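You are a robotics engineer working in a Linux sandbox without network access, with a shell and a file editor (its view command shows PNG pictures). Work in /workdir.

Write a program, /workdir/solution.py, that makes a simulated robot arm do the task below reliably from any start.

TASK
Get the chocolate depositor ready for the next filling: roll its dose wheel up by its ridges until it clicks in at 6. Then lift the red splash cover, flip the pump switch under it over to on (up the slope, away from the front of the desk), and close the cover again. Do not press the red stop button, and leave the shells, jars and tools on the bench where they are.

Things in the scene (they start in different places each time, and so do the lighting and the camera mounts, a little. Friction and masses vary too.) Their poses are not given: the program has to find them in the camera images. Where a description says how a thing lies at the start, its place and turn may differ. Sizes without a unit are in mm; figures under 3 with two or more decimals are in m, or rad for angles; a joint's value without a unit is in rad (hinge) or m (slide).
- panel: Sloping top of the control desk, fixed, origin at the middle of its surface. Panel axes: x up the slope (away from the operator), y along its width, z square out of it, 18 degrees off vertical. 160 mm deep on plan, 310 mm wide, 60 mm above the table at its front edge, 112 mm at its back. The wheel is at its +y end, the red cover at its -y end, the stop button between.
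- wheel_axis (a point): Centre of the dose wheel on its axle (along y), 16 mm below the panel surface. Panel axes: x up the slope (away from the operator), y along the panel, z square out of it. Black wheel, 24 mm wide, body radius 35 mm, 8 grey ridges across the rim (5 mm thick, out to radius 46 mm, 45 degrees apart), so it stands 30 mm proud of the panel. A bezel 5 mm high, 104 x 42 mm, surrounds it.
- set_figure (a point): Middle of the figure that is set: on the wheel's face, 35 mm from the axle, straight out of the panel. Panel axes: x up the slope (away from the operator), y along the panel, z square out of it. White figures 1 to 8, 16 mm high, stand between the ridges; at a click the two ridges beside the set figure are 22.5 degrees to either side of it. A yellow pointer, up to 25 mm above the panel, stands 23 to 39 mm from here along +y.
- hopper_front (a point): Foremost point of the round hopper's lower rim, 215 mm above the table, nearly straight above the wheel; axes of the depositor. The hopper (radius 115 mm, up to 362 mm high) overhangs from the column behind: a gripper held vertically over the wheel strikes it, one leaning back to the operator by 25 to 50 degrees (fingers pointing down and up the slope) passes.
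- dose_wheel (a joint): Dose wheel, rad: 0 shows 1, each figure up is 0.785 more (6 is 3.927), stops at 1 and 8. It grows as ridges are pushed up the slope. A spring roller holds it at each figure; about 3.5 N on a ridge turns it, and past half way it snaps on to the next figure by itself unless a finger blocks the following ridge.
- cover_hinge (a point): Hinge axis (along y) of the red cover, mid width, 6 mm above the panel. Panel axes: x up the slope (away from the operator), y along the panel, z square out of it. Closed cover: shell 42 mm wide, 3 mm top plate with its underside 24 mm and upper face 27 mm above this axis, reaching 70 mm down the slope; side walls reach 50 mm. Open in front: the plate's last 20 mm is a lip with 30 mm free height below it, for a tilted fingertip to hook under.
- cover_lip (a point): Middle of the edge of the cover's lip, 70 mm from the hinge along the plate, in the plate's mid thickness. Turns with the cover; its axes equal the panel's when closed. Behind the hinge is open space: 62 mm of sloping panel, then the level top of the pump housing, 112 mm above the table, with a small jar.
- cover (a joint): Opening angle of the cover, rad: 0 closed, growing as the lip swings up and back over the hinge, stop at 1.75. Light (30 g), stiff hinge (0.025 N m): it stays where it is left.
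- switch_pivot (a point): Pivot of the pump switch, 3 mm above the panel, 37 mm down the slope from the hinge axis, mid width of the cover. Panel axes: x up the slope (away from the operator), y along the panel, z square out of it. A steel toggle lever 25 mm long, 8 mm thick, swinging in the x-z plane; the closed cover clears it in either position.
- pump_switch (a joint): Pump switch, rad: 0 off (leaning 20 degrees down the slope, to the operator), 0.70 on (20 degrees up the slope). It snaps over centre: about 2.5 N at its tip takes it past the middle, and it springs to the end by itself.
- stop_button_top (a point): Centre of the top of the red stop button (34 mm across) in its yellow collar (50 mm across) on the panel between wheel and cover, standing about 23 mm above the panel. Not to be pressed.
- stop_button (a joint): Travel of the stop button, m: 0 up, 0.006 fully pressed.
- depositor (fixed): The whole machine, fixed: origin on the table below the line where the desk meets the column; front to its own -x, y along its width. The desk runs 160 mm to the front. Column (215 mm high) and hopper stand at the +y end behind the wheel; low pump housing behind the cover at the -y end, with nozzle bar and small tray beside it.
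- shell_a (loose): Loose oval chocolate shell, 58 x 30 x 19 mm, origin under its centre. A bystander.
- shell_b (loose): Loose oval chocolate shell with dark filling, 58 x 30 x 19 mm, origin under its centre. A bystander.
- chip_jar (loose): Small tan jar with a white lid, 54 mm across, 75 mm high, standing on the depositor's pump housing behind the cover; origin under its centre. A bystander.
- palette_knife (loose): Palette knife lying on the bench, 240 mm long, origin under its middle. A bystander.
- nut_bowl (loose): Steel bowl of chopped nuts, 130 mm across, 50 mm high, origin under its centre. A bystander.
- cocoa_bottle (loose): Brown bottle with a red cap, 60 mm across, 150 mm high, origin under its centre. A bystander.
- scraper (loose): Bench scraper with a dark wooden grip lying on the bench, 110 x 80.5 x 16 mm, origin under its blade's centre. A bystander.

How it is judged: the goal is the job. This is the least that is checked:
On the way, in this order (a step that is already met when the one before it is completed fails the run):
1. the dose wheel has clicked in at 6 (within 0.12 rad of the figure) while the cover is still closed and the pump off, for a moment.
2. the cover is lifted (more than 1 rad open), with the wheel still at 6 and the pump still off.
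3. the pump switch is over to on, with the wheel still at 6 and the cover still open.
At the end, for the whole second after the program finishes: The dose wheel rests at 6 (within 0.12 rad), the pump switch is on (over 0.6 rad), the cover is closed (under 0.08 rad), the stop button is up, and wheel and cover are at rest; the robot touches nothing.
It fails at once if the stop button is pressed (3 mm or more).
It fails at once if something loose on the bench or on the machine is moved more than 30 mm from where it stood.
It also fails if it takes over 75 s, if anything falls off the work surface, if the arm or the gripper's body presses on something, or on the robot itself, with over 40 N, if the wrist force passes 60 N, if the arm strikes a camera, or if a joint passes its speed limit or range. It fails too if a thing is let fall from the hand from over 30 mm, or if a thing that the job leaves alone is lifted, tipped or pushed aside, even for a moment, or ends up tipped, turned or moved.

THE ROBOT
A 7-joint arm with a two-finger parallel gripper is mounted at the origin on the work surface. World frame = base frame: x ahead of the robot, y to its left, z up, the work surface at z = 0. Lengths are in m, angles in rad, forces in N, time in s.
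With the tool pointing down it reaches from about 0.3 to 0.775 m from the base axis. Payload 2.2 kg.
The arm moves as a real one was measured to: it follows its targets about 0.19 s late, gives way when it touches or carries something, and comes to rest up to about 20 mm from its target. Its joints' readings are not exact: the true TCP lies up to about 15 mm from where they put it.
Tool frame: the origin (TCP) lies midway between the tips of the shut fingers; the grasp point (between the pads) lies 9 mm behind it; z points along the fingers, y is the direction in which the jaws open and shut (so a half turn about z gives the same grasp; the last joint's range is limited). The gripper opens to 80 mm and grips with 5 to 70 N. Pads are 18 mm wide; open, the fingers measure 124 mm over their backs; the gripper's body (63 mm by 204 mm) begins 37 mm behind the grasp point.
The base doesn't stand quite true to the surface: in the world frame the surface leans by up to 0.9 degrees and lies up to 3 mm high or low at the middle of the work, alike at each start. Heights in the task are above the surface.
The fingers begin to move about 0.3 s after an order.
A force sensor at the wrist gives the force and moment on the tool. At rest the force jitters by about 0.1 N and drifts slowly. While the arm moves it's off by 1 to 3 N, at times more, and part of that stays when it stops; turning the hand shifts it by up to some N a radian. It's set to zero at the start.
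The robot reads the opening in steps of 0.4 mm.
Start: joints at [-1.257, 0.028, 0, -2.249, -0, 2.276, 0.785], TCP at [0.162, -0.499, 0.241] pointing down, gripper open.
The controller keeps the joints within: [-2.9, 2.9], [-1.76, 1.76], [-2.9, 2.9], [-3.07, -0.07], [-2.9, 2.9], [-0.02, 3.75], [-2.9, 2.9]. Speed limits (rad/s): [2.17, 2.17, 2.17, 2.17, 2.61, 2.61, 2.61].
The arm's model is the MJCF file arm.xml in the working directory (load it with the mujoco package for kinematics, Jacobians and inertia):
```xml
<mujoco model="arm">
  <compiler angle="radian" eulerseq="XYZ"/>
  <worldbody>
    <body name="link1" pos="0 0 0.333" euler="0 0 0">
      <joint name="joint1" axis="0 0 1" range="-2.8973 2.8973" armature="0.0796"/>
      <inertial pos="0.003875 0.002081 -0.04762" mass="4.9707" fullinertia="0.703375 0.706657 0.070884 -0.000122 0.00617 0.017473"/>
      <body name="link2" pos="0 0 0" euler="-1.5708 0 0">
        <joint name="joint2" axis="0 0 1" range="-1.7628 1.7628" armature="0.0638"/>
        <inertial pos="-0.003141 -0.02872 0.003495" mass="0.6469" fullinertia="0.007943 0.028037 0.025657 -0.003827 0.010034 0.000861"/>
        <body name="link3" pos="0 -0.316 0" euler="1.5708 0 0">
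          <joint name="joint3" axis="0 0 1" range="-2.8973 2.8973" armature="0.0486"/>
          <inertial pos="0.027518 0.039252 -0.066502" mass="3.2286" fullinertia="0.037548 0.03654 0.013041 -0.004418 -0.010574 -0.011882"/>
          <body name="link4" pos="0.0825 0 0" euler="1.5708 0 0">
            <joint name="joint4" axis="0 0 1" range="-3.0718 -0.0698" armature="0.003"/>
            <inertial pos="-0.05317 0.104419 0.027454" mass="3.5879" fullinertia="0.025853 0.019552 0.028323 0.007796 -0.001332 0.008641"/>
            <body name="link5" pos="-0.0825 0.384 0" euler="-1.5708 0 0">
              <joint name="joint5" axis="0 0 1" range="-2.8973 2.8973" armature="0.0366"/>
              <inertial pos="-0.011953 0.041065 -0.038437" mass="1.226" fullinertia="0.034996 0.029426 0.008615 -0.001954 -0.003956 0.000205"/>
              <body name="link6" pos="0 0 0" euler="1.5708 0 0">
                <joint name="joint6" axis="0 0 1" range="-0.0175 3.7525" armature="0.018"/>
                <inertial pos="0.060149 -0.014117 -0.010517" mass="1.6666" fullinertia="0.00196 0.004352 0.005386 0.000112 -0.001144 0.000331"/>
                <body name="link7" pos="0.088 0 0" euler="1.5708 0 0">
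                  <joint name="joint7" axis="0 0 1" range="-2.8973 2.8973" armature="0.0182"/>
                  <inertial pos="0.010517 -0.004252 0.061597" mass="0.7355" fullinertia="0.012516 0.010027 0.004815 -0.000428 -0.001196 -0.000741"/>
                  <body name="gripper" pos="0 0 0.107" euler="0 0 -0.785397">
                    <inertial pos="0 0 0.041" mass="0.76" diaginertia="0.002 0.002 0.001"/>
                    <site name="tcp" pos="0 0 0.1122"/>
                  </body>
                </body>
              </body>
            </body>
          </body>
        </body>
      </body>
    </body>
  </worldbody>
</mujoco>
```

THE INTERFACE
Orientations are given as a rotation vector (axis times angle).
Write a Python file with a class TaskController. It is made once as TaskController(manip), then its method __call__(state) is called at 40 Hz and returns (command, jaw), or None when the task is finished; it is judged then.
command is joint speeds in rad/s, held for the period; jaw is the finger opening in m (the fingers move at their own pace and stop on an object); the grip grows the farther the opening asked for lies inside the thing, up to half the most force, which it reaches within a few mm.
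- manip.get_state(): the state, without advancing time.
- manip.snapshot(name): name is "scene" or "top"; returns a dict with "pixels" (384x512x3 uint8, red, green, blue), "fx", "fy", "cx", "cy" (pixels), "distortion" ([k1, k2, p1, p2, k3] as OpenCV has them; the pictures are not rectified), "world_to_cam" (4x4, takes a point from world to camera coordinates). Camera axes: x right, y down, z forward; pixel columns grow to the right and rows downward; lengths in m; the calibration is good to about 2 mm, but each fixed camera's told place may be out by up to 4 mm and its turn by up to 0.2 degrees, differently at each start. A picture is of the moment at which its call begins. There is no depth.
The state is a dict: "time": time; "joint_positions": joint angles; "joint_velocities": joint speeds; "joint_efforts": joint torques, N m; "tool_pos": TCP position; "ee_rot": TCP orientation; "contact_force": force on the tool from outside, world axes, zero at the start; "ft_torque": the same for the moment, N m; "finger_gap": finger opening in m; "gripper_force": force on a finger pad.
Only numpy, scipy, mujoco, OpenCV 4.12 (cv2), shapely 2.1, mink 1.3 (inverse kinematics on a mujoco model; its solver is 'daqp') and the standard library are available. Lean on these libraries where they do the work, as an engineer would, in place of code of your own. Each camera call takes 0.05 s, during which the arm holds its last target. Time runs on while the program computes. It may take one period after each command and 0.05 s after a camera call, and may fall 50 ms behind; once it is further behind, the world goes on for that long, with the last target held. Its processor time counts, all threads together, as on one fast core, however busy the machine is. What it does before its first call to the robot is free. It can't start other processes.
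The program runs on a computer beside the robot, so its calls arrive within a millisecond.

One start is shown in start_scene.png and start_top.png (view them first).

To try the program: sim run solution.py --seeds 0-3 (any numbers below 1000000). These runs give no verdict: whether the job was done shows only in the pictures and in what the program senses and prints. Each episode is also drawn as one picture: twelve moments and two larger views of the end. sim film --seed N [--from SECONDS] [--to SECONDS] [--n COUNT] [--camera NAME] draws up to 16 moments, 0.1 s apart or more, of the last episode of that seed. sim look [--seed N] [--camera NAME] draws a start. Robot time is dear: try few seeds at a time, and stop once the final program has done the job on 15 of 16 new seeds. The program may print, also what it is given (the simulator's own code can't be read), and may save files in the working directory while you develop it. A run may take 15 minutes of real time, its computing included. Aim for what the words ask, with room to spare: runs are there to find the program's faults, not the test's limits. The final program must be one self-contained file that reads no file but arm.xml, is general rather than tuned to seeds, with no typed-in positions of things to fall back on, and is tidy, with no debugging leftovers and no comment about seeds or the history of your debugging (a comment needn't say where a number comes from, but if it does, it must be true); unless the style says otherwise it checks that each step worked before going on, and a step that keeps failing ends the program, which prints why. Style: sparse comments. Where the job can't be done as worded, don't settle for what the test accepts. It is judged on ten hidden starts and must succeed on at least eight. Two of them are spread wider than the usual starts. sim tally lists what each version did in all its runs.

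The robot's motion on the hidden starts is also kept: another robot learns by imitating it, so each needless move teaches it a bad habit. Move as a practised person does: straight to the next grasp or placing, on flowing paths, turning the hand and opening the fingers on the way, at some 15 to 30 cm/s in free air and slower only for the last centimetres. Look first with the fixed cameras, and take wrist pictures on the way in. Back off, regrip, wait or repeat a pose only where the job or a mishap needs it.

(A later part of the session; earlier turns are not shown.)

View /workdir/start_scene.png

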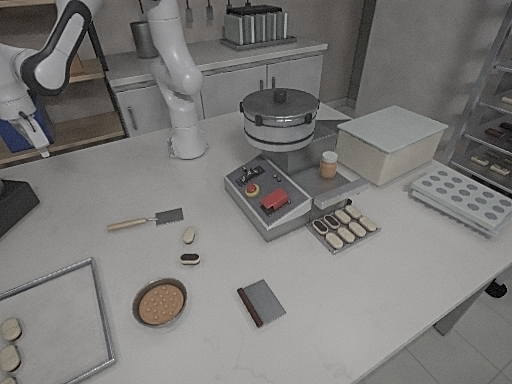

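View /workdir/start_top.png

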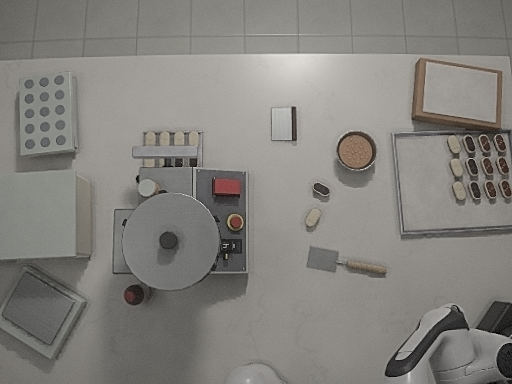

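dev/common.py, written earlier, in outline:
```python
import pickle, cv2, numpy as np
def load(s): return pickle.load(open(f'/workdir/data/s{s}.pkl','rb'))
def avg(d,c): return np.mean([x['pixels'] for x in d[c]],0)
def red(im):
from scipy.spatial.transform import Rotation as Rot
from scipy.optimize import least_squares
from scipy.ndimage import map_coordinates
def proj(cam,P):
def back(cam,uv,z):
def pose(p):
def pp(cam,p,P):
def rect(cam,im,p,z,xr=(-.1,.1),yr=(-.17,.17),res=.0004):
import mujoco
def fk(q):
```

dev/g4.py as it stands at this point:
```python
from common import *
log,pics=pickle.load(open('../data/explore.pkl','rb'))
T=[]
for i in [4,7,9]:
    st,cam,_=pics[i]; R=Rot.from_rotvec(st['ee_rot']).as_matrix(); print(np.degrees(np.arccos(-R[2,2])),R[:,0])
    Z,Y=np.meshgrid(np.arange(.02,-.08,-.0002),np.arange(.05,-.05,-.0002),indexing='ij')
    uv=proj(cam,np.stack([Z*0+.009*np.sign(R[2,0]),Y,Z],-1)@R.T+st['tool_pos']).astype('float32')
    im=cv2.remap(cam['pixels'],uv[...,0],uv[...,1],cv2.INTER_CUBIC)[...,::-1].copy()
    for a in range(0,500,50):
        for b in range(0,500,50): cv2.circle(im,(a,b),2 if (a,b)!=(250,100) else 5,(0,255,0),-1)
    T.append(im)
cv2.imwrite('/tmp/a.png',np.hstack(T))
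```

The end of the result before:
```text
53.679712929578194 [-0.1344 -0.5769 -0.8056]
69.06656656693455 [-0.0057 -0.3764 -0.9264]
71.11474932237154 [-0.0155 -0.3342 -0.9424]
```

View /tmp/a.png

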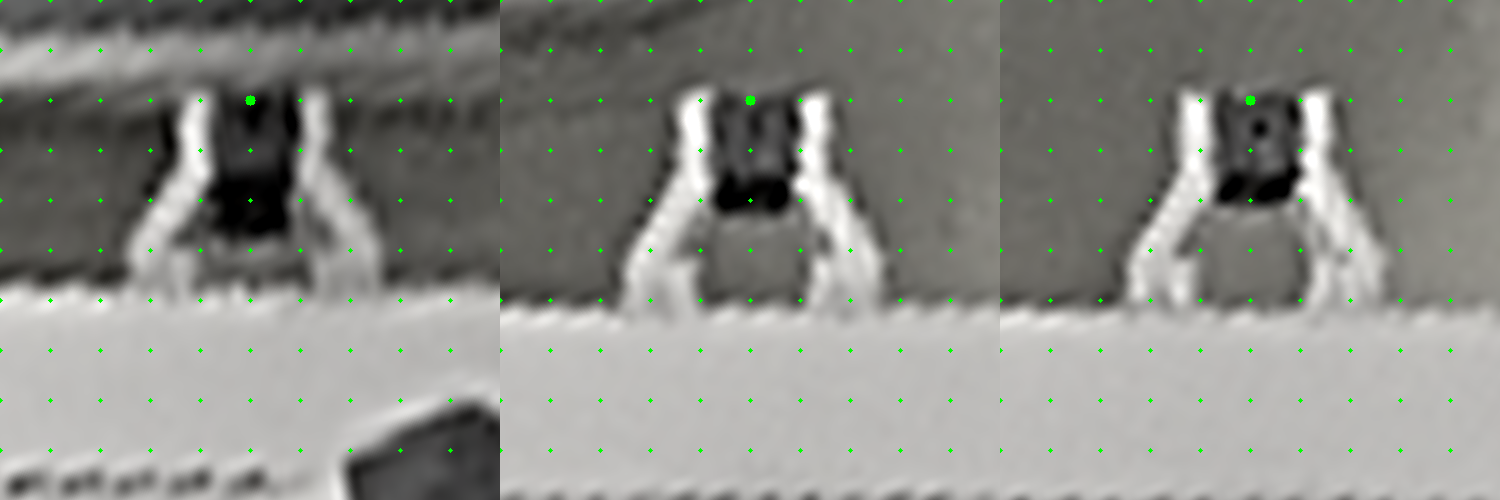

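```bash
cd /workdir/dev; cat > part_head.py <<'E'
"""Sets the depositor's dose wheel to 6 and switches its pump on under the splash cover.

The shut fingers act as one fingertip. Places on the desk are given in mm in panel axes
(x up the slope, y along the width, z out of it); everything else is in SI units.
"""
from collections import deque

import cv2
import mink
import mujoco
import numpy as np
from scipy.interpolate import CubicSpline
from scipy.ndimage import map_coordinates
from scipy.optimize import least_squares
from scipy.spatial.transform import Rotation

MM = 1e-3
DT = 0.025

SLOPE = np.radians(18)
PANEL_HEIGHT = 0.086
FACE_PLATE = (75.3, 148.3)  # half sizes of the dark plate on the panel
AXLE = np.array([-10., 75., -16.])
HINGE = np.array([22., -95., 6.])
PIVOT = HINGE + [-37., 0., -3.]
COVER_MIDDLE = HINGE + [-30., 0., 25.]
UP = np.array([np.sin(SLOPE), 0., np.cos(SLOPE)])
DOSE = 6
SEGMENTS = {1: 'bc', 2: 'abdeg', 3: 'abcdg', 4: 'bcfg',
            5: 'acdfg', 6: 'acdefg', 7: 'abc', 8: 'abcdefg'}


class StepFailed(Exception):
    pass


def about_y(angle):
    return Rotation.from_euler('y', angle).as_matrix()


class Panel:
    """The panel's pose in the world."""

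    def __init__(self, x, y, yaw):
        self.xy_yaw = np.array([x, y, yaw])
        self.origin = np.array([x, y, PANEL_HEIGHT])
        self.turn = Rotation.from_euler('z', yaw).as_matrix()
        self.axes = self.turn @ about_y(-SLOPE)

    def to_world(self, points):
        return np.asarray(points) * MM @ self.axes.T + self.origin

    def from_world(self, points):
        return (points - self.origin) @ self.axes / MM


E
cat > part_vision.py <<'E'
class Picture:
    def __init__(self, shot, joints):
        self.joints = joints
        self.rgb = shot['pixels'].astype(np.float32)
        self.grey = cv2.cvtColor(self.rgb, cv2.COLOR_RGB2GRAY)
        self.lens = np.array([[shot['fx'], 0, shot['cx']], [0, shot['fy'], shot['cy']], [0, 0, 1]])
        self.distortion = np.asarray(shot['distortion'], float)
        self.rotation, self.shift = np.hsplit(np.asarray(shot['world_to_cam'])[:3], [3])
        self.eye = -self.rotation.T @ self.shift.ravel()

    def project(self, points):
        local = points.reshape(-1, 3) @ self.rotation.T + self.shift.T
        pixels, _ = cv2.projectPoints(local, np.zeros(3), np.zeros(3), self.lens, self.distortion)
        return pixels.reshape(*points.shape[:-1], 2)

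    def rays(self, pixels):
        flat = cv2.undistortPoints(np.reshape(pixels, (-1, 1, 2)).astype(float), self.lens, self.distortion)
        rays = np.c_[flat[:, 0], np.ones(len(flat))] @ self.rotation
        return rays / np.linalg.norm(rays, axis=1, keepdims=True)

    def at_height(self, pixel, height):
        ray = self.rays(pixel)[0]
        return self.eye + ray * (height - self.eye[2]) / ray[2]

    def sample(self, pixels):
        return map_coordinates(self.grey, [pixels[..., 1], pixels[..., 0]], order=1, mode='nearest')

    def redness(self):
        red, green, blue = cv2.split(self.rgb)
        return (red - green - 1.5 * np.abs(green - blue)) / (red + 20)


class PlateOutline:
    """Finds the panel by the dark face plate's edge against its bright border."""

    def __init__(self):
        a, b = FACE_PLATE
        sides = [((-a, -140), (-a, 140), (-1, 0), 28), ((a, -140), (a, -75), (1, 0), 12),
                 ((-68, -b), (68, -b), (0, -1), 16), ((-68, b), (-20, b), (0, 1), 10)]
        self.points = np.vstack([np.linspace((*p, 0), (*q, 0), n) for p, q, _, n in sides])
        self.outward = np.vstack([np.tile((*d, 0.), (n, 1)) for _, _, d, n in sides])

    def edge(self, picture, panel):
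        pixels, along, out = (picture.project(panel.to_world(self.points + d))
                              for d in (0, np.cross([0, 0, 1], self.outward), self.outward))
        normals = (along - pixels)[:, ::-1] * [1, -1]
        normals /= np.linalg.norm(normals, axis=1, keepdims=True)
        return pixels, normals * np.sign(np.sum(normals * (out - pixels), axis=1, keepdims=True))

    def search(self, picture, guesses, reach):
        """Best of the guessed panels, each slid up to `reach` pixels over the picture."""
        steps = np.arange(-reach, reach + .1, .75)
        slides = np.stack(np.meshgrid(steps, steps), -1).reshape(-1, 1, 2)
        best = (-np.inf,)
        for panel in guesses:
            pixels, normals = self.edge(picture, panel)
            inner, outer = (picture.sample(pixels + slides + d * normals) for d in (-.8, .8))
            scores = np.clip((outer - inner) / (inner + 10), -.3, .6).mean(1)
            if scores.max() > best[0]:
                best = scores.max(), panel, slides[scores.argmax(), 0]
        score, panel, slide = best
        origin = picture.at_height(picture.project(panel.origin) + slide, PANEL_HEIGHT)
        return score, Panel(*origin[:2], panel.xy_yaw[2])

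    def refine(self, picture, panel):
        steps = np.linspace(-1.3, 1.3, 27)
        for _ in range(2):
            pixels, normals = self.edge(picture, panel)
            across = pixels[:, None] + steps[:, None] * normals[:, None]
            rise = picture.sample(across + .5 * normals[:, None]) - picture.sample(across - .5 * normals[:, None])
            weights = np.maximum(rise - .7 * rise.max(1, keepdims=True), 0) + 1e-6
            found = pixels + normals * (weights @ steps / weights.sum(1))[:, None]

            def misses(pose):
                return np.sum((picture.project(Panel(*pose).to_world(self.points)) - found) * normals, axis=1)

            fit = least_squares(misses, panel.xy_yaw, loss='cauchy', f_scale=.3, x_scale=[1, 1, 8], ftol=1e-3)
            panel = Panel(*fit.x)
        return panel, np.mean(np.abs(fit.fun) < .4)

    def find_from_above(self, picture):
        mask = cv2.morphologyEx((picture.redness() > .14).astype(np.uint8), cv2.MORPH_OPEN, np.ones((3, 3)))
        height = Panel(0, 0, 0).to_world(COVER_MIDDLE)[2]
        guesses = []
        for contour in cv2.findContours(mask, cv2.RETR_EXTERNAL, cv2.CHAIN_APPROX_SIMPLE)[0]:
            corners = np.array([picture.at_height(c, height) for c in cv2.boxPoints(cv2.minAreaRect(contour))])
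            short, long = sorted(np.diff(corners[:3], axis=0), key=np.linalg.norm)
            if not (.03 < np.linalg.norm(short) < .065 and .055 < np.linalg.norm(long) < .095):
                continue
            swings = np.radians(np.arange(-8, 9, 2))
            for yaw in np.arctan2(long[1], long[0]) + np.r_[swings, swings + np.pi]:
                origin = corners.mean(0) - Panel(0, 0, yaw).to_world(COVER_MIDDLE)
                guesses.append(Panel(*origin[:2], yaw))
        if not guesses:
            return None, 0.
        return self.refine(picture, self.search(picture, guesses, 2.25)[1])

    def find_near(self, picture, panel):
        return self.refine(picture, self.search(picture, [panel], 6)[1])


class MockUp:
    """Simple shapes of the desk and the arm, ray cast to tell what each pixel should show."""

    DESK, ARM, FINGERS = 0, 1, 2
    BOX, CYLINDER, CAPSULE = (mujoco.mjtGeom.mjGEOM_BOX, mujoco.mjtGeom.mjGEOM_CYLINDER,
                              mujoco.mjtGeom.mjGEOM_CAPSULE)

    def __init__(self):
        spec = mujoco.MjSpec.from_file('arm.xml')
        self.kinds = {}
        self.build_arm(spec)
        self.build_desk(spec)
        self.model = spec.compile()
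        self.data = mujoco.MjData(self.model)
        names = [self.model.geom(i).name for i in range(self.model.ngeom)]
        self.kinds = np.array([self.kinds[name] for name in names] + ['nothing'])

    def add(self, body, kind, shape, **where):
        name = str(len(self.kinds))
        self.kinds[name] = kind
        body.add_geom(name=name, type=shape, **where)

    def box(self, body, kind, middle, half, turn=(0, 0, 0)):
        self.add(body, kind, self.BOX, pos=np.multiply(middle, MM), size=np.multiply(half, MM),
                 quat=Rotation.from_rotvec(turn).as_quat(scalar_first=True))

    def rod(self, body, kind, start, end, radius, shape=CYLINDER):
        self.add(body, kind, shape, fromto=np.r_[start, end] * MM, size=[radius * MM, 0, 0])

    def build_arm(self, spec):
        for link, start, end, radius in [
                ('link5', (0, 0, -384), (0, 0, -230), 62), ('link5', (0, 70, -200), (0, 78, 0), 52),
                ('link5', (0, 70, 0), (0, 0, 0), 55), ('link7', (0, 0, -45), (0, 0, 75), 52),
                ('gripper', (-45, 0, -22), (-55, 0, -22), 24), ('gripper', (45, 0, -22), (55, 0, -22), 24)]:
            self.rod(spec.body(link), 'arm', start, end, radius, self.CAPSULE)
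        hand = spec.body('gripper').add_body(pos=spec.site('tcp').pos)
        self.box(hand, 'hand', (0, 0, -79), (19, 102, 33))
        self.box(hand, 'hand', (0, 0, -97), (30, 102, 17))
        self.box(hand, 'pad', (0, 0, -8.5), (8.8, 9.3, 8.5))
        for side in (-1, 1):
            self.box(hand, 'finger', (0, side * 12.2, -8.5), (8.8, 2.9, 8.5))
            self.box(hand, 'finger', (0, side * 17, -25), (9.5, 2.9, 10.5), (side * .52, 0, 0))
            self.box(hand, 'finger', (0, side * 18.5, -40), (10.5, 6.5, 7))

    def build_desk(self, spec):
        desk = spec.worldbody.add_body(mocap=True)
        self.box(desk, 'panel', (0, 0, -5), (84, 155, 5))
        level = about_y(SLOPE)
        self.rod(desk, 'hopper', level @ (100, 75, 129), level @ (100, 75, 249), 120)
        self.rod(desk, 'button', (-38, 6, 0), (-38, 6, 23), 17)
        wheel = desk.add_body(pos=AXLE * MM)
        self.box(wheel, 'bezel', (0, 0, 18.5), (52, 21, 2.5))
        self.box(wheel, 'pointer', (0, 31, 29), (3, 8, 12))
        self.rod(wheel, 'wheel', (0, -12, 0), (0, 12, 0), 35)
        for angle in np.radians([-67.5, -22.5, 22.5, 67.5]):
            self.box(wheel, 'ridge', about_y(angle) @ (0, 0, 40), (2.5, 12, 6), (0, angle, 0))
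        for slot in (-1, 0, 1):
            angle = -slot * np.pi / 4
            self.box(wheel, f'figure{slot}', about_y(angle) @ (0, 0, 35), (8.2, 6, .4), (0, angle, 0))
        self.box(desk, 'base', HINGE + (-33, 0, -5.5), (39, 26, .5))
        cover = desk.add_body(pos=HINGE * MM)
        cover.add_joint(axis=(0, 1, 0))
        self.box(cover, 'cover', (-33, 0, 25.5), (37, 21, 1.5))
        self.box(cover, 'cover', (2.5, 0, 11), (1.5, 21, 14))
        for side in (-1, 1):
            self.box(cover, 'cover', (-23, side * 19.5, 10), (27, 1.5, 14))
        switch = desk.add_body(pos=PIVOT * MM)
        switch.add_joint(axis=(0, 1, 0))
        self.rod(switch, 'lever', (0, 0, 0), about_y(-.35) @ (0, 0, 23), 4, self.CAPSULE)

    def pose(self, panel, joints, cover=0., switch=0.):
        self.data.qpos[:] = np.r_[joints, cover, switch]
        self.data.mocap_pos[0] = panel.origin
        self.data.mocap_quat[0] = Rotation.from_matrix(panel.axes).as_quat(scalar_first=True)
        mujoco.mj_kinematics(self.model, self.data)
        mujoco.mj_comPos(self.model, self.data)

    def cast(self, eye, rays):
        """The geom that each ray meets, and where."""
        geoms, distances = np.empty(len(rays), np.int32), np.empty(len(rays))
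        mujoco.mj_multiRay(self.model, self.data, eye, rays.ravel(), None, True, -1,
                           geoms, distances, None, len(rays), 5.)
        return geoms, eye + rays * distances[:, None]


class Window:
    """The part of a picture around some world points, with a finer grid of rays through it."""

    def __init__(self, picture, points, margin, fine):
        pixels = picture.project(points)
        low = np.floor(pixels.min(0)).astype(int) - margin
        high = np.ceil(pixels.max(0)).astype(int) + margin + 1
        self.low, high = np.maximum(low, 0), np.minimum(high, picture.grey.shape[::-1])
        self.area = np.s_[self.low[1]:high[1], self.low[0]:high[0]]
        self.fine = fine
        grid = np.stack(np.meshgrid(*(a + np.arange((b - a) * fine) / fine for a, b in zip(self.low, high))), -1)
        self.shape = grid.shape[:2]
        self.rays = picture.rays(grid)

    def blur(self, layer):
        """Spreads a finely drawn layer as the camera does, sharpening included."""
        soft = cv2.GaussianBlur(layer.reshape(self.shape).astype(np.float32), (0, 0), SOFT * self.fine)
        return soft + SHARP * (soft - cv2.GaussianBlur(soft, (0, 0), WIDE * self.fine))

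    def grow(self, mask, pixels):
        size = 2 * round(pixels * self.fine) + 1
        grown = cv2.dilate(mask.reshape(self.shape).astype(np.uint8),
                           cv2.getStructuringElement(cv2.MORPH_ELLIPSE, (size, size)))
        return grown[::self.fine, ::self.fine] > 0

SOFT,SHARP,WIDE=.5,1.,1.

def box_corners(low, high):
    return np.stack(np.meshgrid(*zip(low, high)), -1).reshape(-1, 3)


def figure_ink(figure, up, left):
    bars = {'a': (6.8, 0), 'b': (3.4, -4.5), 'c': (-3.4, -4.5), 'd': (-6.8, 0),
            'e': (-3.4, 4.5), 'f': (3.4, 4.5), 'g': (0, 0)}
    ink = np.zeros(len(up), bool)
    for x, y in (bars[name] for name in SEGMENTS[figure]):
        tall, wide = (4.6, 1.2) if y else (1.2, 5.7)
        ink |= (np.abs(up - x) < tall) & (np.abs(left - y) < wide)
    return ink


def figure_misfits(mock_up, picture, panel):
    """For each setting 1 to 8, how badly the wheel's visible figures fit the picture."""
    window = Window(picture, panel.to_world(AXLE + box_corners((-32, -8, 22), (32, 8, 36))), 3, 3)
    mock_up.pose(panel, picture.joints)
    geoms, hits = mock_up.cast(picture.eye, window.rays)
    kinds, local = mock_up.kinds[geoms], panel.from_world(hits) - AXLE
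    slots = {slot: kinds == f'figure{slot}' for slot in (-1, 0, 1)}
    faces = np.any(list(slots.values()), axis=0)
    hidden = window.grow(np.isin(kinds, ['arm', 'hand', 'finger', 'pad']), 3) | window.grow(kinds == 'hopper', 1.3)
    rows, columns = np.nonzero(window.grow(faces, 1) & ~hidden)
    if len(rows) < 25:
        return np.zeros(8)

    flank = np.abs(local[:, 1]) > 11.99
    rim = faces | (kinds == 'wheel') & ~flank
    ridges = kinds == 'ridge'
    shades = [window.blur(layer) for layer in (
        np.ones(len(kinds)), rim, rim * local[:, 0] / 35, ridges & ~flank, (ridges | (kinds == 'wheel')) & flank,
        kinds == 'bezel')]
    inks = np.zeros((8, 3, len(kinds)), np.float32)
    for slot, on in slots.items():
        up, left, _ = (local[on] @ about_y(-slot * np.pi / 4)).T
        for setting in range(8):
            inks[setting, slot, on] = figure_ink((setting + slot) % 8 + 1, up, left)
    layers = np.array([shades + [window.blur(ink.sum(0)), window.blur(ink[1] - ink[2]), window.blur(ink[1] + ink[2])]
                       for ink in inks])

    slides = np.mgrid[-2:3, -2:3].reshape(2, -1, 1)
    design = layers[:, :, np.clip(rows * window.fine + slides[0], 0, window.shape[0] - 1),
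                    np.clip(columns * window.fine + slides[1], 0, window.shape[1] - 1)].swapaxes(1, 2)
    seen = picture.grey[window.area][rows, columns]
    restraint = np.diag([0.] + [.01] * 5 + [.001, .3, .3])
    moments = design @ seen
    weights = np.linalg.solve(design @ design.swapaxes(2, 3) + restraint, moments[..., None])[..., 0]
    errors = seen @ seen.astype(float) - np.sum(weights * moments, axis=2)
    errors[weights[..., 6] < 0] = errors.max()
    global DBG
    i,j=np.unravel_index(errors.argmin(),errors.shape); a=np.zeros(hidden.shape); b=a.copy(); a[rows,columns]=seen; b[rows,columns]=weights[i,j]@design[i,j]; DBG=a,b,slides[:,j,0],weights[i,j],np.sqrt(errors.min()/len(seen))
    errors = errors.min(1)
    return len(seen) / 2 * np.log(errors / errors.min())


E
cat > tv.py <<'E'
import os,time; os.environ['OMP_NUM_THREADS']=os.environ['OPENBLAS_NUM_THREADS']='1'
from common import *
os.chdir('/workdir'); exec(open('dev/part_head.py').read()+open('dev/part_vision.py').read())
po=PlateOutline(); mu=MockUp(); T=[]
for s in range(16):
    d=load(s); q=d['state']['joint_positions']; t0=time.time()
    pt=Picture(d['top'][0],q); P,a=po.find_from_above(pt); t1=time.time()
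    ps=Picture(d['scene'][0],q); P2,b=po.find_near(ps,P); t2=time.time()
    m1=figure_misfits(mu,pt,P); D1=DBG; t3=time.time(); m2=figure_misfits(mu,ps,P2); t4=time.time()
    print(s,P.xy_yaw,'%.2f %.2f'%(a,b),m1.argmin()+1,m2.argmin()+1,m1.round(),m2.round(),D1[2],DBG[2],'%.0f %.0f'%(D1[4],DBG[4]),(np.diff([t0,t1,t2,t3,t4])*1e3).round())
    T.append(np.hstack([cv2.resize(np.pad(x,((0,40),(0,40)))[:30,:34],None,fx=7,fy=7,interpolation=0) for x in (*D1[:2],*DBG[:2])]))
cv2.imwrite('/tmp/a.png',(np.hstack([np.vstack(T[:8]),np.vstack(T[8:])])*1.4).clip(0,255))
E
python tv.py
```

```text
0 [0.5283 0.1524 1.3555] 0.97 0.92 3 3 [32. 18.  0. 27. 22. 31. 23. 27.] [ 5.  8.  0.  8.  5. 10.  4. 10.] [-1  0] [2 0] 21 18 [42. 18. 13. 10.]
1 [0.6001 0.0914 1.2335] 0.94 0.94 2 8 [33.  0. 19. 32. 28. 26. 32. 20.] [17.  1.  8. 17. 12.  2. 15.  0.] [-1  0] [1 1] 35 29 [39. 17. 10.  9.]
2 [0.5824 0.0211 1.3899] 0.97 0.98 6 3 [ 9.  1.  1. 14.  4.  0. 17.  0.] [16. 10.  0. 12. 14. 17. 15. 16.] [-1  2] [-1  0] 18 25 [40. 19.  8. 10.]
3 [ 0.6064 -0.0123  1.7968] 0.95 0.89 1 2 [0. 0. 0. 0. 0. 0. 0. 0.] [3. 0. 4. 7. 2. 0. 2. 3.] [-1  0] [-2  0] 25 26 [38. 20.  4. 10.]
4 [0.511  0.0275 1.1086] 0.97 0.94 3 3 [24. 21.  0. 19.  3. 15. 23. 15.] [13. 15.  0. 13. 14.  5. 10. 16.] [0 0] [1 0] 24 13 [40. 17. 10.  8.]
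5 [ 0.5286 -0.0087  1.6935] 0.97 0.97 1 4 [0. 0. 0. 0. 0. 0. 0. 0.] [20. 22. 22.  0. 17. 27. 16. 27.] [1 0] [-1  0] 13 22 [40. 23.  5. 10.]
6 [0.5033 0.1204 1.6205] 0.95 0.95 4 4 [16. 20. 15.  0. 12. 19. 16. 19.] [5. 3. 3. 0. 4. 5. 5. 5.] [-1  1] [1 0] 25 30 [40. 18.  8.  9.]
7 [0.6012 0.1149 1.7853] 0.98 0.94 3 3 [19. 16.  0. 19.  3. 14. 19. 14.] [35. 27.  0. 33. 26. 33. 26. 29.] [-1  0] [0 0] 27 22 [40. 19.  9. 10.]
8 [0.5487 0.1316 1.8751] 0.97 0.98 3 3 [22. 14.  0. 18.  7. 12. 21. 12.] [29. 16.  0. 22. 19. 21. 24. 19.] [-2  0] [-2 -1] 25 21 [37. 22.  8. 10.]
9 [0.5337 0.0738 1.7969] 0.98 0.97 5 2 [6. 2. 2. 5. 0. 3. 5. 3.] [15.  0. 12. 11. 11. 12. 12. 12.] [0 1] [ 0 -1] 31 26 [53. 20. 10.  9.]
10 [0.5731 0.0267 1.5027] 0.97 0.95 5 2 [7. 1. 1. 6. 0. 2. 6. 2.] [17.  0. 12. 19. 15.  6. 15.  7.] [-1  0] [-1  0] 17 18 [48. 15.  8. 10.]
11 [0.4866 0.1473 1.1493] 1.00 0.94 3 3 [42. 26.  0. 39. 22. 30. 36. 25.] [5. 4. 0. 4. 6. 5. 5. 5.] [0 0] [0 0] 15 21 [49. 15.  9.  8.]
12 [0.5717 0.1814 1.5581] 0.98 0.83 2 2 [23.  0.  7. 24. 18. 17. 20. 13.] [31.  0. 16. 31. 26. 22. 24. 18.] [-1  0] [-2  0] 31 19 [52. 19.  8. 10.]
13 [0.5197 0.1359 1.7851] 1.00 0.98 4 4 [ 5. 23. 13.  0. 12. 19.  1. 19.] [18. 17. 21.  0. 11. 22. 15. 23.] [-1  1] [-1 -1] 16 23 [46. 19.  8.  9.]
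14 [ 0.5286 -0.0381  1.7598] 0.97 0.92 1 4 [0. 0. 0. 0. 0. 0. 0. 0.] [28. 30. 25.  0. 18. 33. 22. 36.] [-1 -1] [-1  0] 23 21 [53. 17.  4. 10.]
15 [0.5288 0.0032 1.4938] 1.00 0.94 1 2 [0. 0. 0. 0. 0. 0. 0. 0.] [22.  0. 19. 23. 22. 17. 22. 13.] [-1  0] [-1  1] 21 31 [48. 19.  4.  9.]
[ WARN:0@2.315] global loadsave.cpp:1063 imwrite_ Unsupported depth image for selected encoder is fallbacked to CV_8U.
```

View /tmp/a.png

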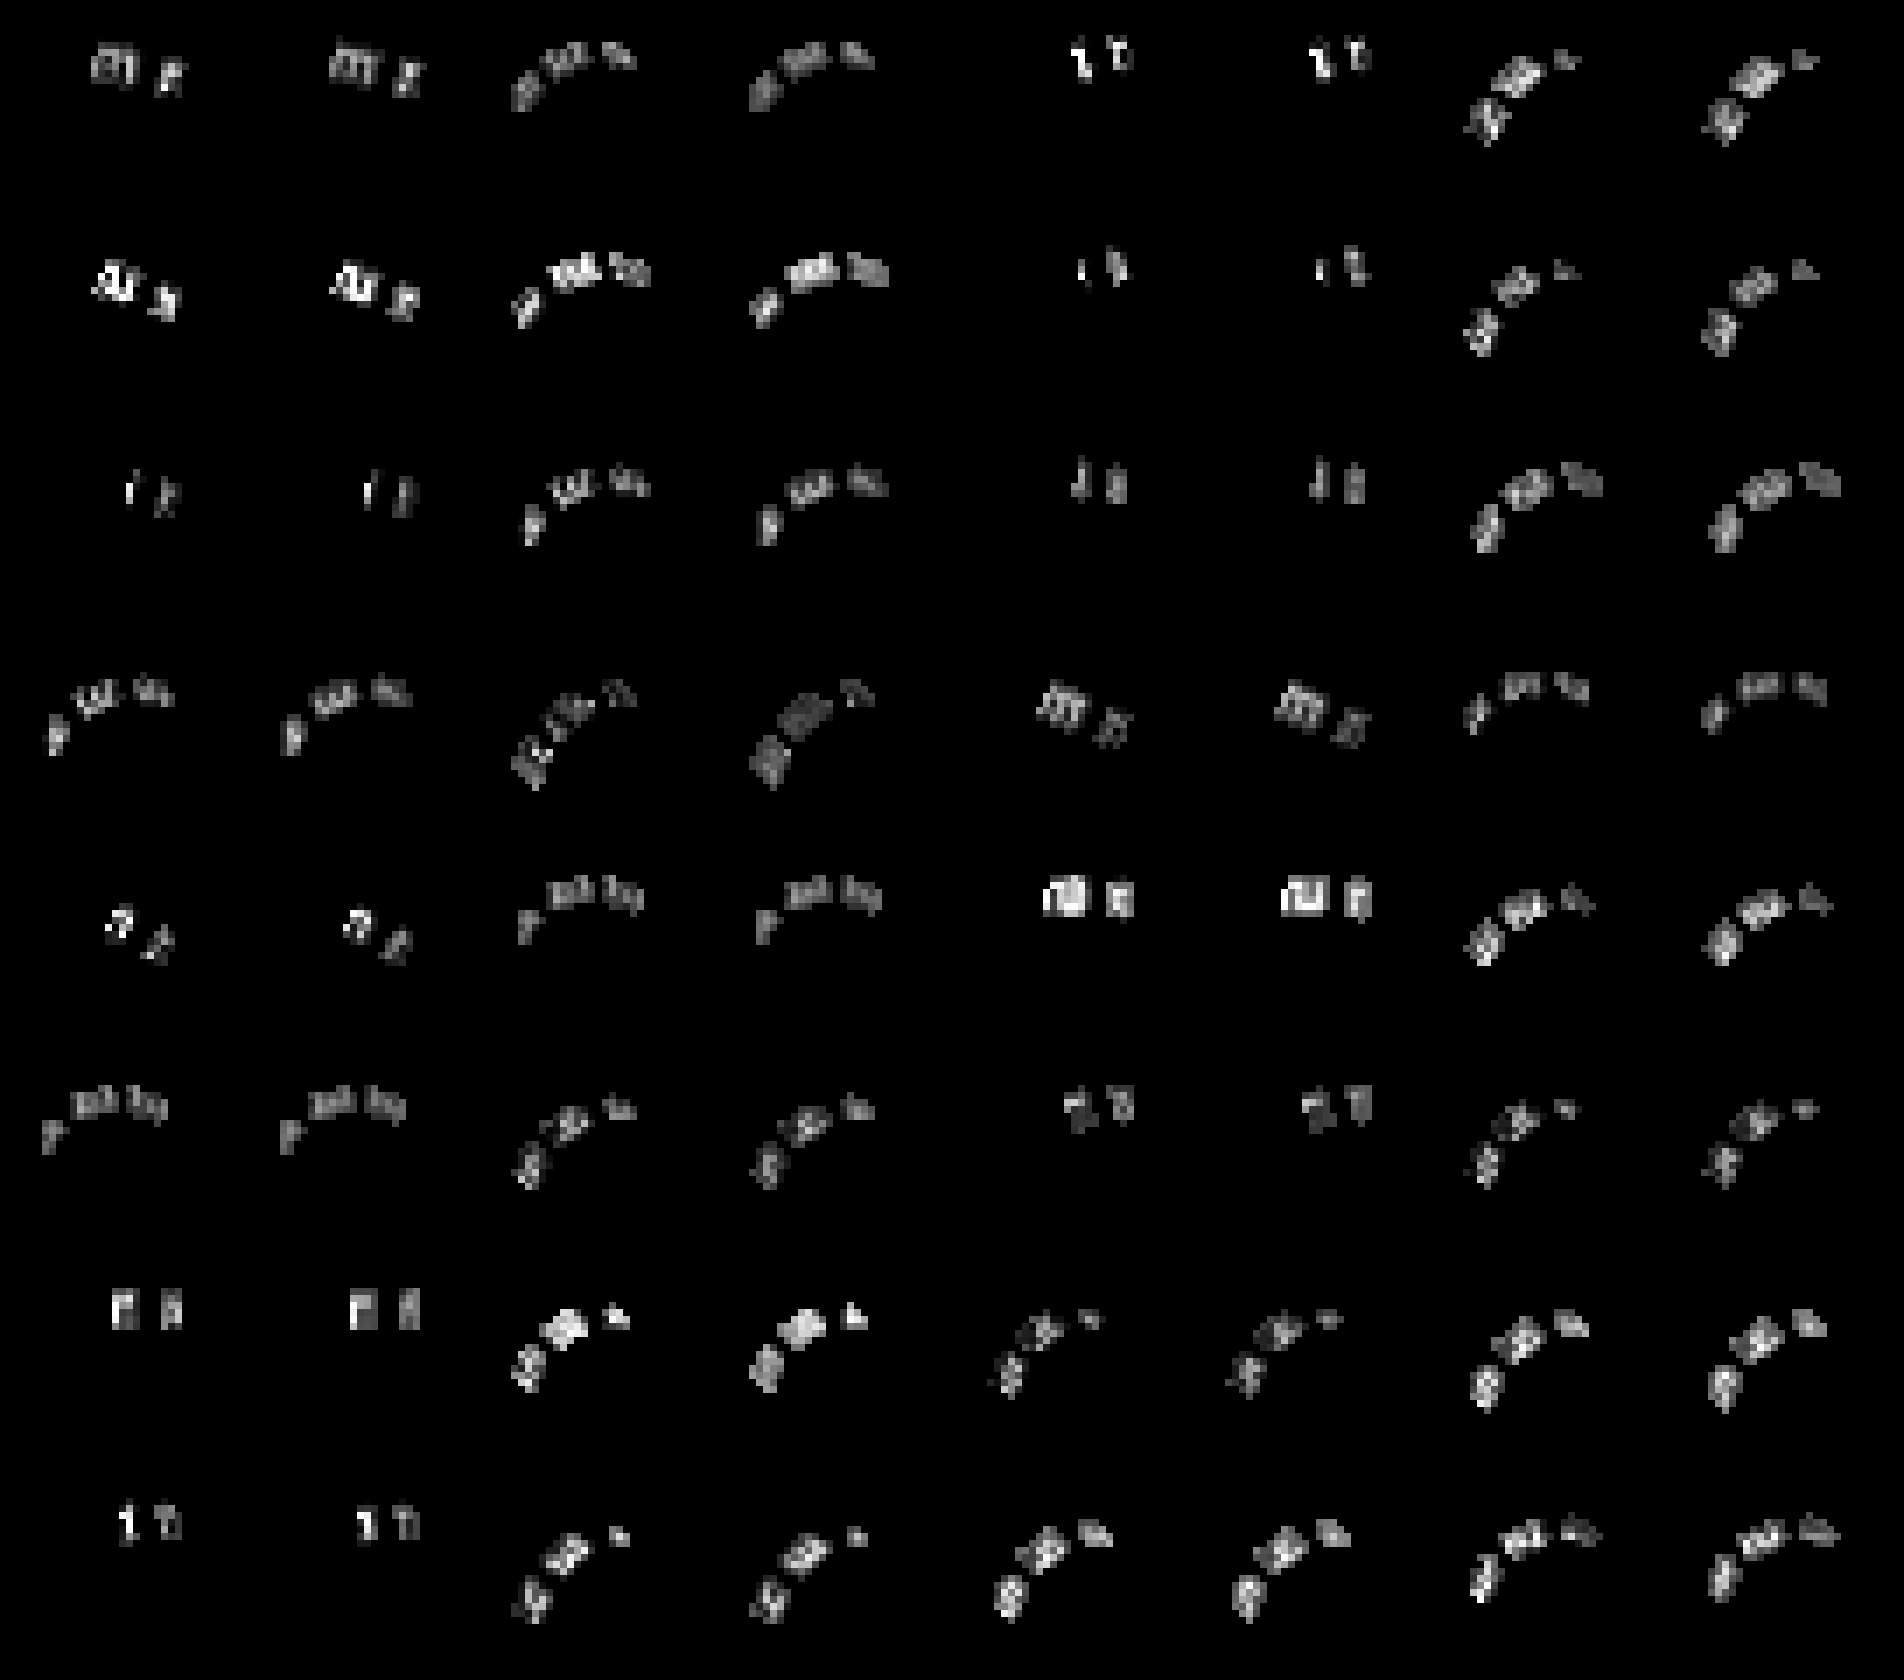

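```bash
cd /workdir/dev; python -c "
from common import *
for c in ('top','scene'):
  for ss in [range(16),[0],[1],[3]]:
    S=0
    for s in ss:
        d=load(s); g=[cv2.cvtColor(x['pixels'].astype('float32'),cv2.COLOR_RGB2GRAY) for x in d[c]]
        for a,b in ((0,1),(1,2)):
            e=(g[a]-g[b]).reshape(24,16,32,16).swapaxes(1,2); S=S+(abs(np.fft.fft2(e))**2).mean((0,1))/256/4/len(ss)
    print(c,np.sqrt(S[0,:9]).round(2),np.sqrt(np.diag(S)[:9]).round(2))
d=load(3); print(d['top'][0]['cx'],load(5)['top'][0]['cx'],load(5)['top'][0]['distortion'])
ims=[cv2.resize(load(s)['scene'][0]['pixels'][y:y+30,x:x+40,::-1],None,fx=20,fy=20,interpolation=0) for s,x,y in ((3,225,178),(1,228,172))]
cv2.imwrite('/tmp/a.png',np.hstack(ims))
"
```

View /tmp/a.png

```text
top [1.16 1.27 1.5  1.75 1.93 2.04 2.09 2.15 2.15] [1.16 1.36 1.7  1.97 2.07 2.15 2.18 2.17 2.17]
top [1.08 1.22 1.42 1.69 1.88 1.91 2.01 2.08 2.06] [1.08 1.29 1.63 1.87 2.   2.04 2.09 2.09 2.04]
top [1.21 1.27 1.56 1.82 2.03 2.1  2.15 2.2  2.16] [1.21 1.43 1.75 2.08 2.13 2.26 2.25 2.27 2.28]
top [1.12 1.28 1.49 1.73 1.93 2.01 2.02 2.13 2.1 ] [1.12 1.37 1.7  1.93 2.05 2.12 2.17 2.18 2.31]
scene [1.81 1.95 2.34 2.69 2.99 3.16 3.24 3.3  3.29] [1.81 2.09 2.64 3.05 3.23 3.33 3.36 3.36 3.33]
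scene [1.89 2.05 2.43 2.86 3.13 3.33 3.42 3.39 3.43] [1.89 2.19 2.85 3.14 3.38 3.47 3.59 3.58 3.47]
scene [1.76 1.92 2.29 2.73 2.94 3.12 3.19 3.27 3.31] [1.76 2.08 2.67 3.04 3.27 3.38 3.43 3.37 3.33]
scene [1.7  1.92 2.28 2.6  2.9  3.08 3.16 3.15 3.13] [1.7  2.01 2.53 2.92 3.05 3.22 3.15 3.21 3.26]
249.46245531969458 249.46245531969458 [-0.1069  0.      0.      0.      0.    ]
```

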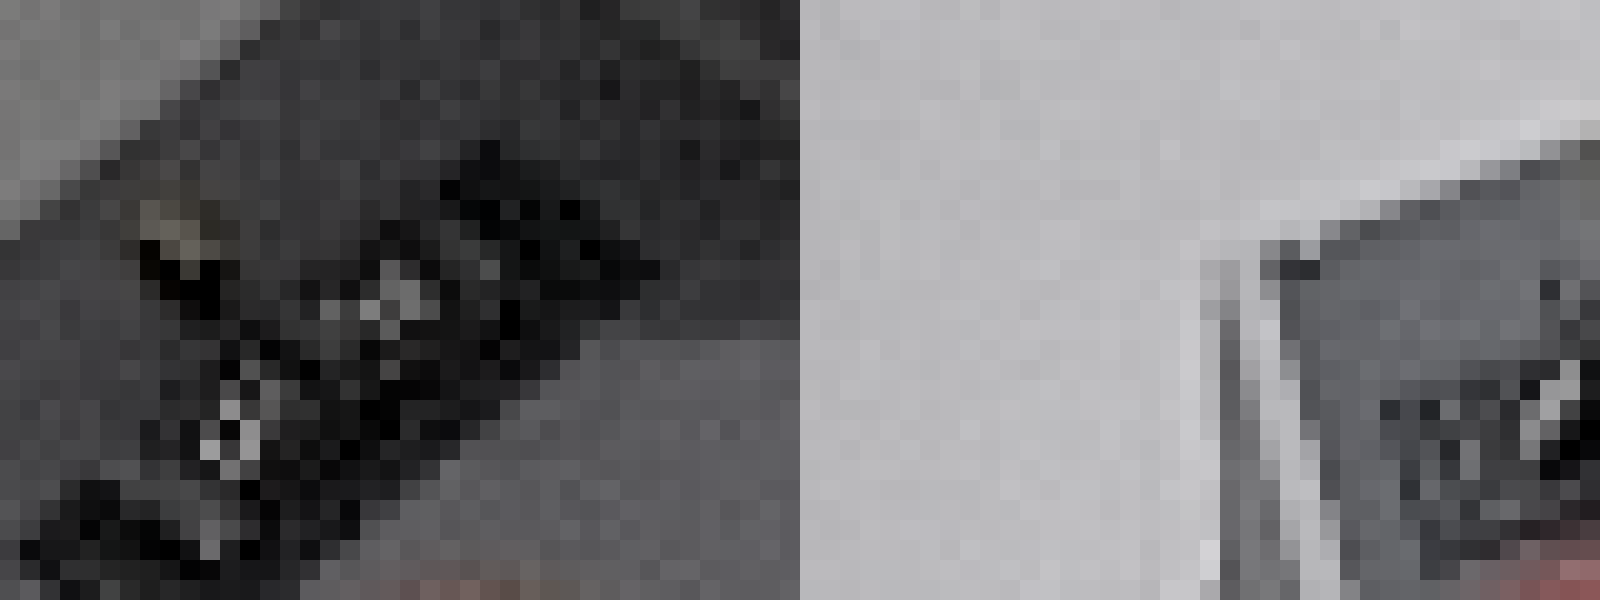

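```bash
cd /workdir/dev; python - <<'E'
s=open('part_vision.py').read()
s=s.replace('''    def redness(self):''','''    def unsharpened(self, area):
        """Brightness with the camera's sharpening taken out."""
        plain = sharp = self.grey[area]
        for _ in range(5):
            plain = (sharp + .85 * cv2.GaussianBlur(plain, (0, 0), 1.15)) / 1.85
        return plain

    def redness(self):''')
a=s.index('        """Spreads a finely'); b=s.index('    def grow')
s=s[:a]+'''        return cv2.GaussianBlur(layer.reshape(self.shape).astype(np.float32), (0, 0), X['soft'] * self.fine)

'''+s[b:]
s=s.replace("SOFT,SHARP,WIDE=.5,1.,1.","X=dict(soft=.35,H=6.8,W=4.5,t=1.2,r=35.4,gam=1.,x=0,y=0,fine=5,grow=1,sl=3,ext=1.2,r1=.01,r2=.3,hop=1.)")
a=s.index("    bars = {"); b=s.index("def figure_misfits")
s=s[:a]+'''    H,W,t=X['H'],X['W'],X['t']
    bars = {'a': (H, 0), 'b': (H/2, -W), 'c': (-H/2, -W), 'd': (-H, 0),
            'e': (-H/2, W), 'f': (H/2, W), 'g': (0, 0)}
    ink = np.zeros(len(up), bool)
    for x, y in (bars[name] for name in SEGMENTS[figure]):
        tall, wide = (H/2+X['ext'], t) if y else (t, W+X['ext'])
        ink |= (np.abs(up - x) < tall) & (np.abs(left - y) < wide)
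    return ink


'''+s[b:]
s=s.replace("(0, 0, 35), (8.2, 6, .4)","(0, 0, X['r']-.5), (9.5, 7, .5)").replace("36))), 3, 3)","36))), 3, X['fine'])").replace("window.grow(faces, 1)","window.grow(faces, X['grow'])").replace("'hopper', 1.3)","'hopper', X['hop'])")
s=s.replace("np.mgrid[-2:3, -2:3]","np.mgrid[-X['sl']:X['sl']+1, -X['sl']:X['sl']+1]").replace("picture.grey[window.area][rows, columns]","100*(picture.unsharpened(window.area)[rows, columns].clip(0)/100)**X['gam']")
s=s.replace("[.01] * 5 + [.001, .3, .3]","[X['r1']] * 5 + [.001, X['r2'], X['r2']]").replace("np.sqrt(errors.min()/len(seen))","np.sqrt(errors.min()/len(seen)),errors.min(1)/seen.var()/len(seen)").replace("    rows, columns = np","    global DBG; DBG=None\n    rows, columns = np").replace("    global DBG\n","")
open('part_vision.py','w').write(s)
E
cat > tv2.py <<'E'
import os,time; os.environ['OMP_NUM_THREADS']=os.environ['OPENBLAS_NUM_THREADS']='1'
from common import *
os.chdir('/workdir'); exec(open('dev/part_head.py').read()+open('dev/part_vision.py').read())
po=PlateOutline(); C=[]; truth=[3,2,3,4,3,4,4,3,3,2,2,3,2,4,4,2]
for s in range(16):
    d=load(s); q=d['state']['joint_positions']
    pt=Picture(d['top'][0],q); P,a=po.find_from_above(pt); ps=Picture(d['scene'][0],q); P2,b=po.find_near(ps,P); C.append(((pt,P),(ps,P2)))
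def ev(show=False):
    mu=MockUp(); E=[];Mg=[]
    for s,c in enumerate(C):
        r=[]
        for k in (0,1):
            m=figure_misfits(mu,*c[k]); g=truth[s]-1; r.append(np.delete(m,g).min()-m[g])
            if DBG is not None: E.append(np.log(DBG[5][g])); r.append(DBG[2])
            Mg.append(r[-2] if DBG is not None else 0)
        if show: print(s,r)
    return np.mean(E),np.reshape(Mg,(-1,2)).mean(0),np.reshape(Mg,(-1,2)).min(0)
print(ev(True))
for it in range(2):
  for k,st in dict(soft=.05,H=.3,W=.3,t=.2,r=.4,gam=.3,ext=.5).items():
    b=ev()
    for sg in (1,-1):
        while True:
            X[k]+=sg*st; e=ev()
            if e[0]<b[0]: b=e
            else: X[k]-=sg*st; break
    print(k,X[k],b)
print(ev(True))
E
python tv2.py
```

```text
0 [np.float64(20.477100572054493), array([-2,  1]), np.float64(5.590212688196654), array([3, 1])]
1 [np.float64(25.704404895256353), array([-1,  1]), np.float64(2.7322982251430865), array([1, 1])]
2 [np.float64(6.65714771620117), array([-1,  2]), np.float64(14.869416680728497), array([-2,  0])]
3 [np.float64(0.0), np.float64(-4.1283717387739305), array([-2,  1])]
4 [np.float64(2.8687354300038126), array([0, 1]), np.float64(7.610325315101774), array([ 1, -1])]
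5 [np.float64(0.0), np.float64(16.111818227076526), array([-1,  0])]
6 [np.float64(18.181495983265584), array([-1,  0]), np.float64(1.7850126451900112), array([0, 0])]
7 [np.float64(4.28911900782059), array([-1,  0]), np.float64(29.851776079692275), array([-1,  0])]
8 [np.float64(9.908802976114604), array([-2,  0]), np.float64(14.903168140890289), array([-3, -2])]
9 [np.float64(-3.7741700707073216), array([-1,  1]), np.float64(13.639827792058298), array([-1, -1])]
10 [np.float64(-3.8130131769059323), array([-1,  1]), np.float64(7.8949682511771115), array([-2,  0])]
11 [np.float64(27.869506563728255), array([-1,  1]), np.float64(3.568926410431249), array([1, 0])]
12 [np.float64(9.225145490072675), array([-2,  0]), np.float64(16.466991292999502), array([-3,  0])]
13 [np.float64(17.56128792993708), array([-1,  1]), np.float64(14.408247189387298), array([-2, -1])]
14 [np.float64(0.0), np.float64(19.921748611462746), array([-2, -1])]
15 [np.float64(0.5309534990295923), array([-3,  0]), np.float64(14.80805532984674), array([-2,  1])]
(np.float64(-1.3503283344217167), array([ 8.4804, 11.2522]), array([-3.813 , -4.1284]))
soft 0.44999999999999996 (np.float64(-1.380441004201578), array([ 9.0587, 12.1412]), array([-4.7713, -3.811 ]))
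H 6.5 (np.float64(-1.402778161371347), array([ 9.1005, 12.4918]), array([-4.7538, -4.0446]))
W 4.5 (np.float64(-1.402778161371347), array([ 9.1005, 12.4918]), array([-4.7538, -4.0446]))
t 1.5999999999999999 (np.float64(-1.4145941741347967), array([ 8.5722, 13.0715]), array([-3.8961, -3.9163]))
r 35.8 (np.float64(-1.4325074421688666), array([ 9.7613, 13.5773]), array([-5.9182, -3.2796]))
gam 1.9000000000000001 (np.float64(-1.4810545942969855), array([10.0782, 15.4645]), array([-5.5817, -2.6456]))
ext 1.2 (np.float64(-1.4810545942969855), array([10.0782, 15.4645]), array([-5.5817, -2.6456]))
soft 0.35 (np.float64(-1.541219073663815), array([11.2713, 15.9631]), array([-5.8038, -1.9003]))
H 6.5 (np.float64(-1.541219073663815), array([11.2713, 15.9631]), array([-5.8038, -1.9003]))
W 4.2 (np.float64(-1.577347420536347), array([12.4857, 15.8965]), array([-6.4649, -1.4716]))
t 1.5999999999999999 (np.float64(-1.577347420536347), array([12.4857, 15.8965]), array([-6.4649, -1.4716]))
r 35.8 (np.float64(-1.577347420536347), array([12.4857, 15.8965]), array([-6.4649, -1.4716]))
gam 2.2 (np.float64(-1.5840367857818376), array([12.4205, 16.2609]), array([-6.5794, -1.3219]))
ext 1.2 (np.float64(-1.5840367857818376), array([12.4205, 16.2609]), array([-6.5794, -1.3219]))
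0 [np.float64(25.30474483574706), array([-1,  1]), np.float64(13.609431516095974), array([2, 0])]
1 [np.float64(36.20049816356427), array([-1,  1]), np.float64(3.553345524416236), array([0, 1])]
2 [np.float64(3.612462054643272), array([-1,  2]), np.float64(18.453987909191238), array([-3,  0])]
3 [np.float64(0.0), np.float64(-1.32193444049168), array([-2,  1])]
4 [np.float64(4.055203404008173), array([0, 0]), np.float64(4.821009000179493), array([ 0, -1])]
5 [np.float64(0.0), np.float64(22.30971814412042), array([-2, -1])]
6 [np.float64(27.067206420133477), array([-1,  0]), np.float64(3.0169999259888995), array([ 0, -1])]
7 [np.float64(5.165336951173354), array([-1,  0]), np.float64(38.20117273980396), array([-1, -1])]
8 [np.float64(9.986895983655003), array([-1,  0]), np.float64(18.531653668846676), array([-3, -2])]
9 [np.float64(-6.579386849114409), array([-1,  1]), np.float64(20.896671626781146), array([-1, -1])]
10 [np.float64(-2.77142071649801), array([-2,  0]), np.float64(11.046185008167255), array([-2,  0])]
11 [np.float64(42.86667136922029), array([0, 1]), np.float64(7.920653635967293), array([-2,  0])]
12 [np.float64(22.608979110836895), array([-1,  1]), np.float64(13.559266986831), array([-3, -1])]
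13 [np.float64(28.928095316532534), array([-1,  1]), np.float64(23.485632448335487), array([-2, -2])]
14 [np.float64(0.0), np.float64(36.81042136832017), array([-2, -1])]
15 [np.float64(2.2832155265378153), array([0, 0]), np.float64(25.280965530637125), array([-3,  1])]
(np.float64(-1.5840367857818376), array([12.4205, 16.2609]), array([-6.5794, -1.3219]))
```

```bash
cd /workdir; time for s in $(seq 24 119); do for c in top scene; do f=$(sim look --seed $s --camera $c | awk '{print $2}'); mv $f looks/${c}_$s.png; done; done; rm pics/look_*; ls looks | wc -l; python -c "
import cv2,pickle,numpy as np
a=cv2.imread('looks/scene_3.png')[...,::-1]; b=pickle.load(open('data/s3.pkl','rb'))['scene'][0]['pixels']; print(np.abs(a.astype(int)-b).mean())"
```

```text
240
3.24951171875

real	6m35.831s
user	0m7.160s
sys	0m1.912s
```

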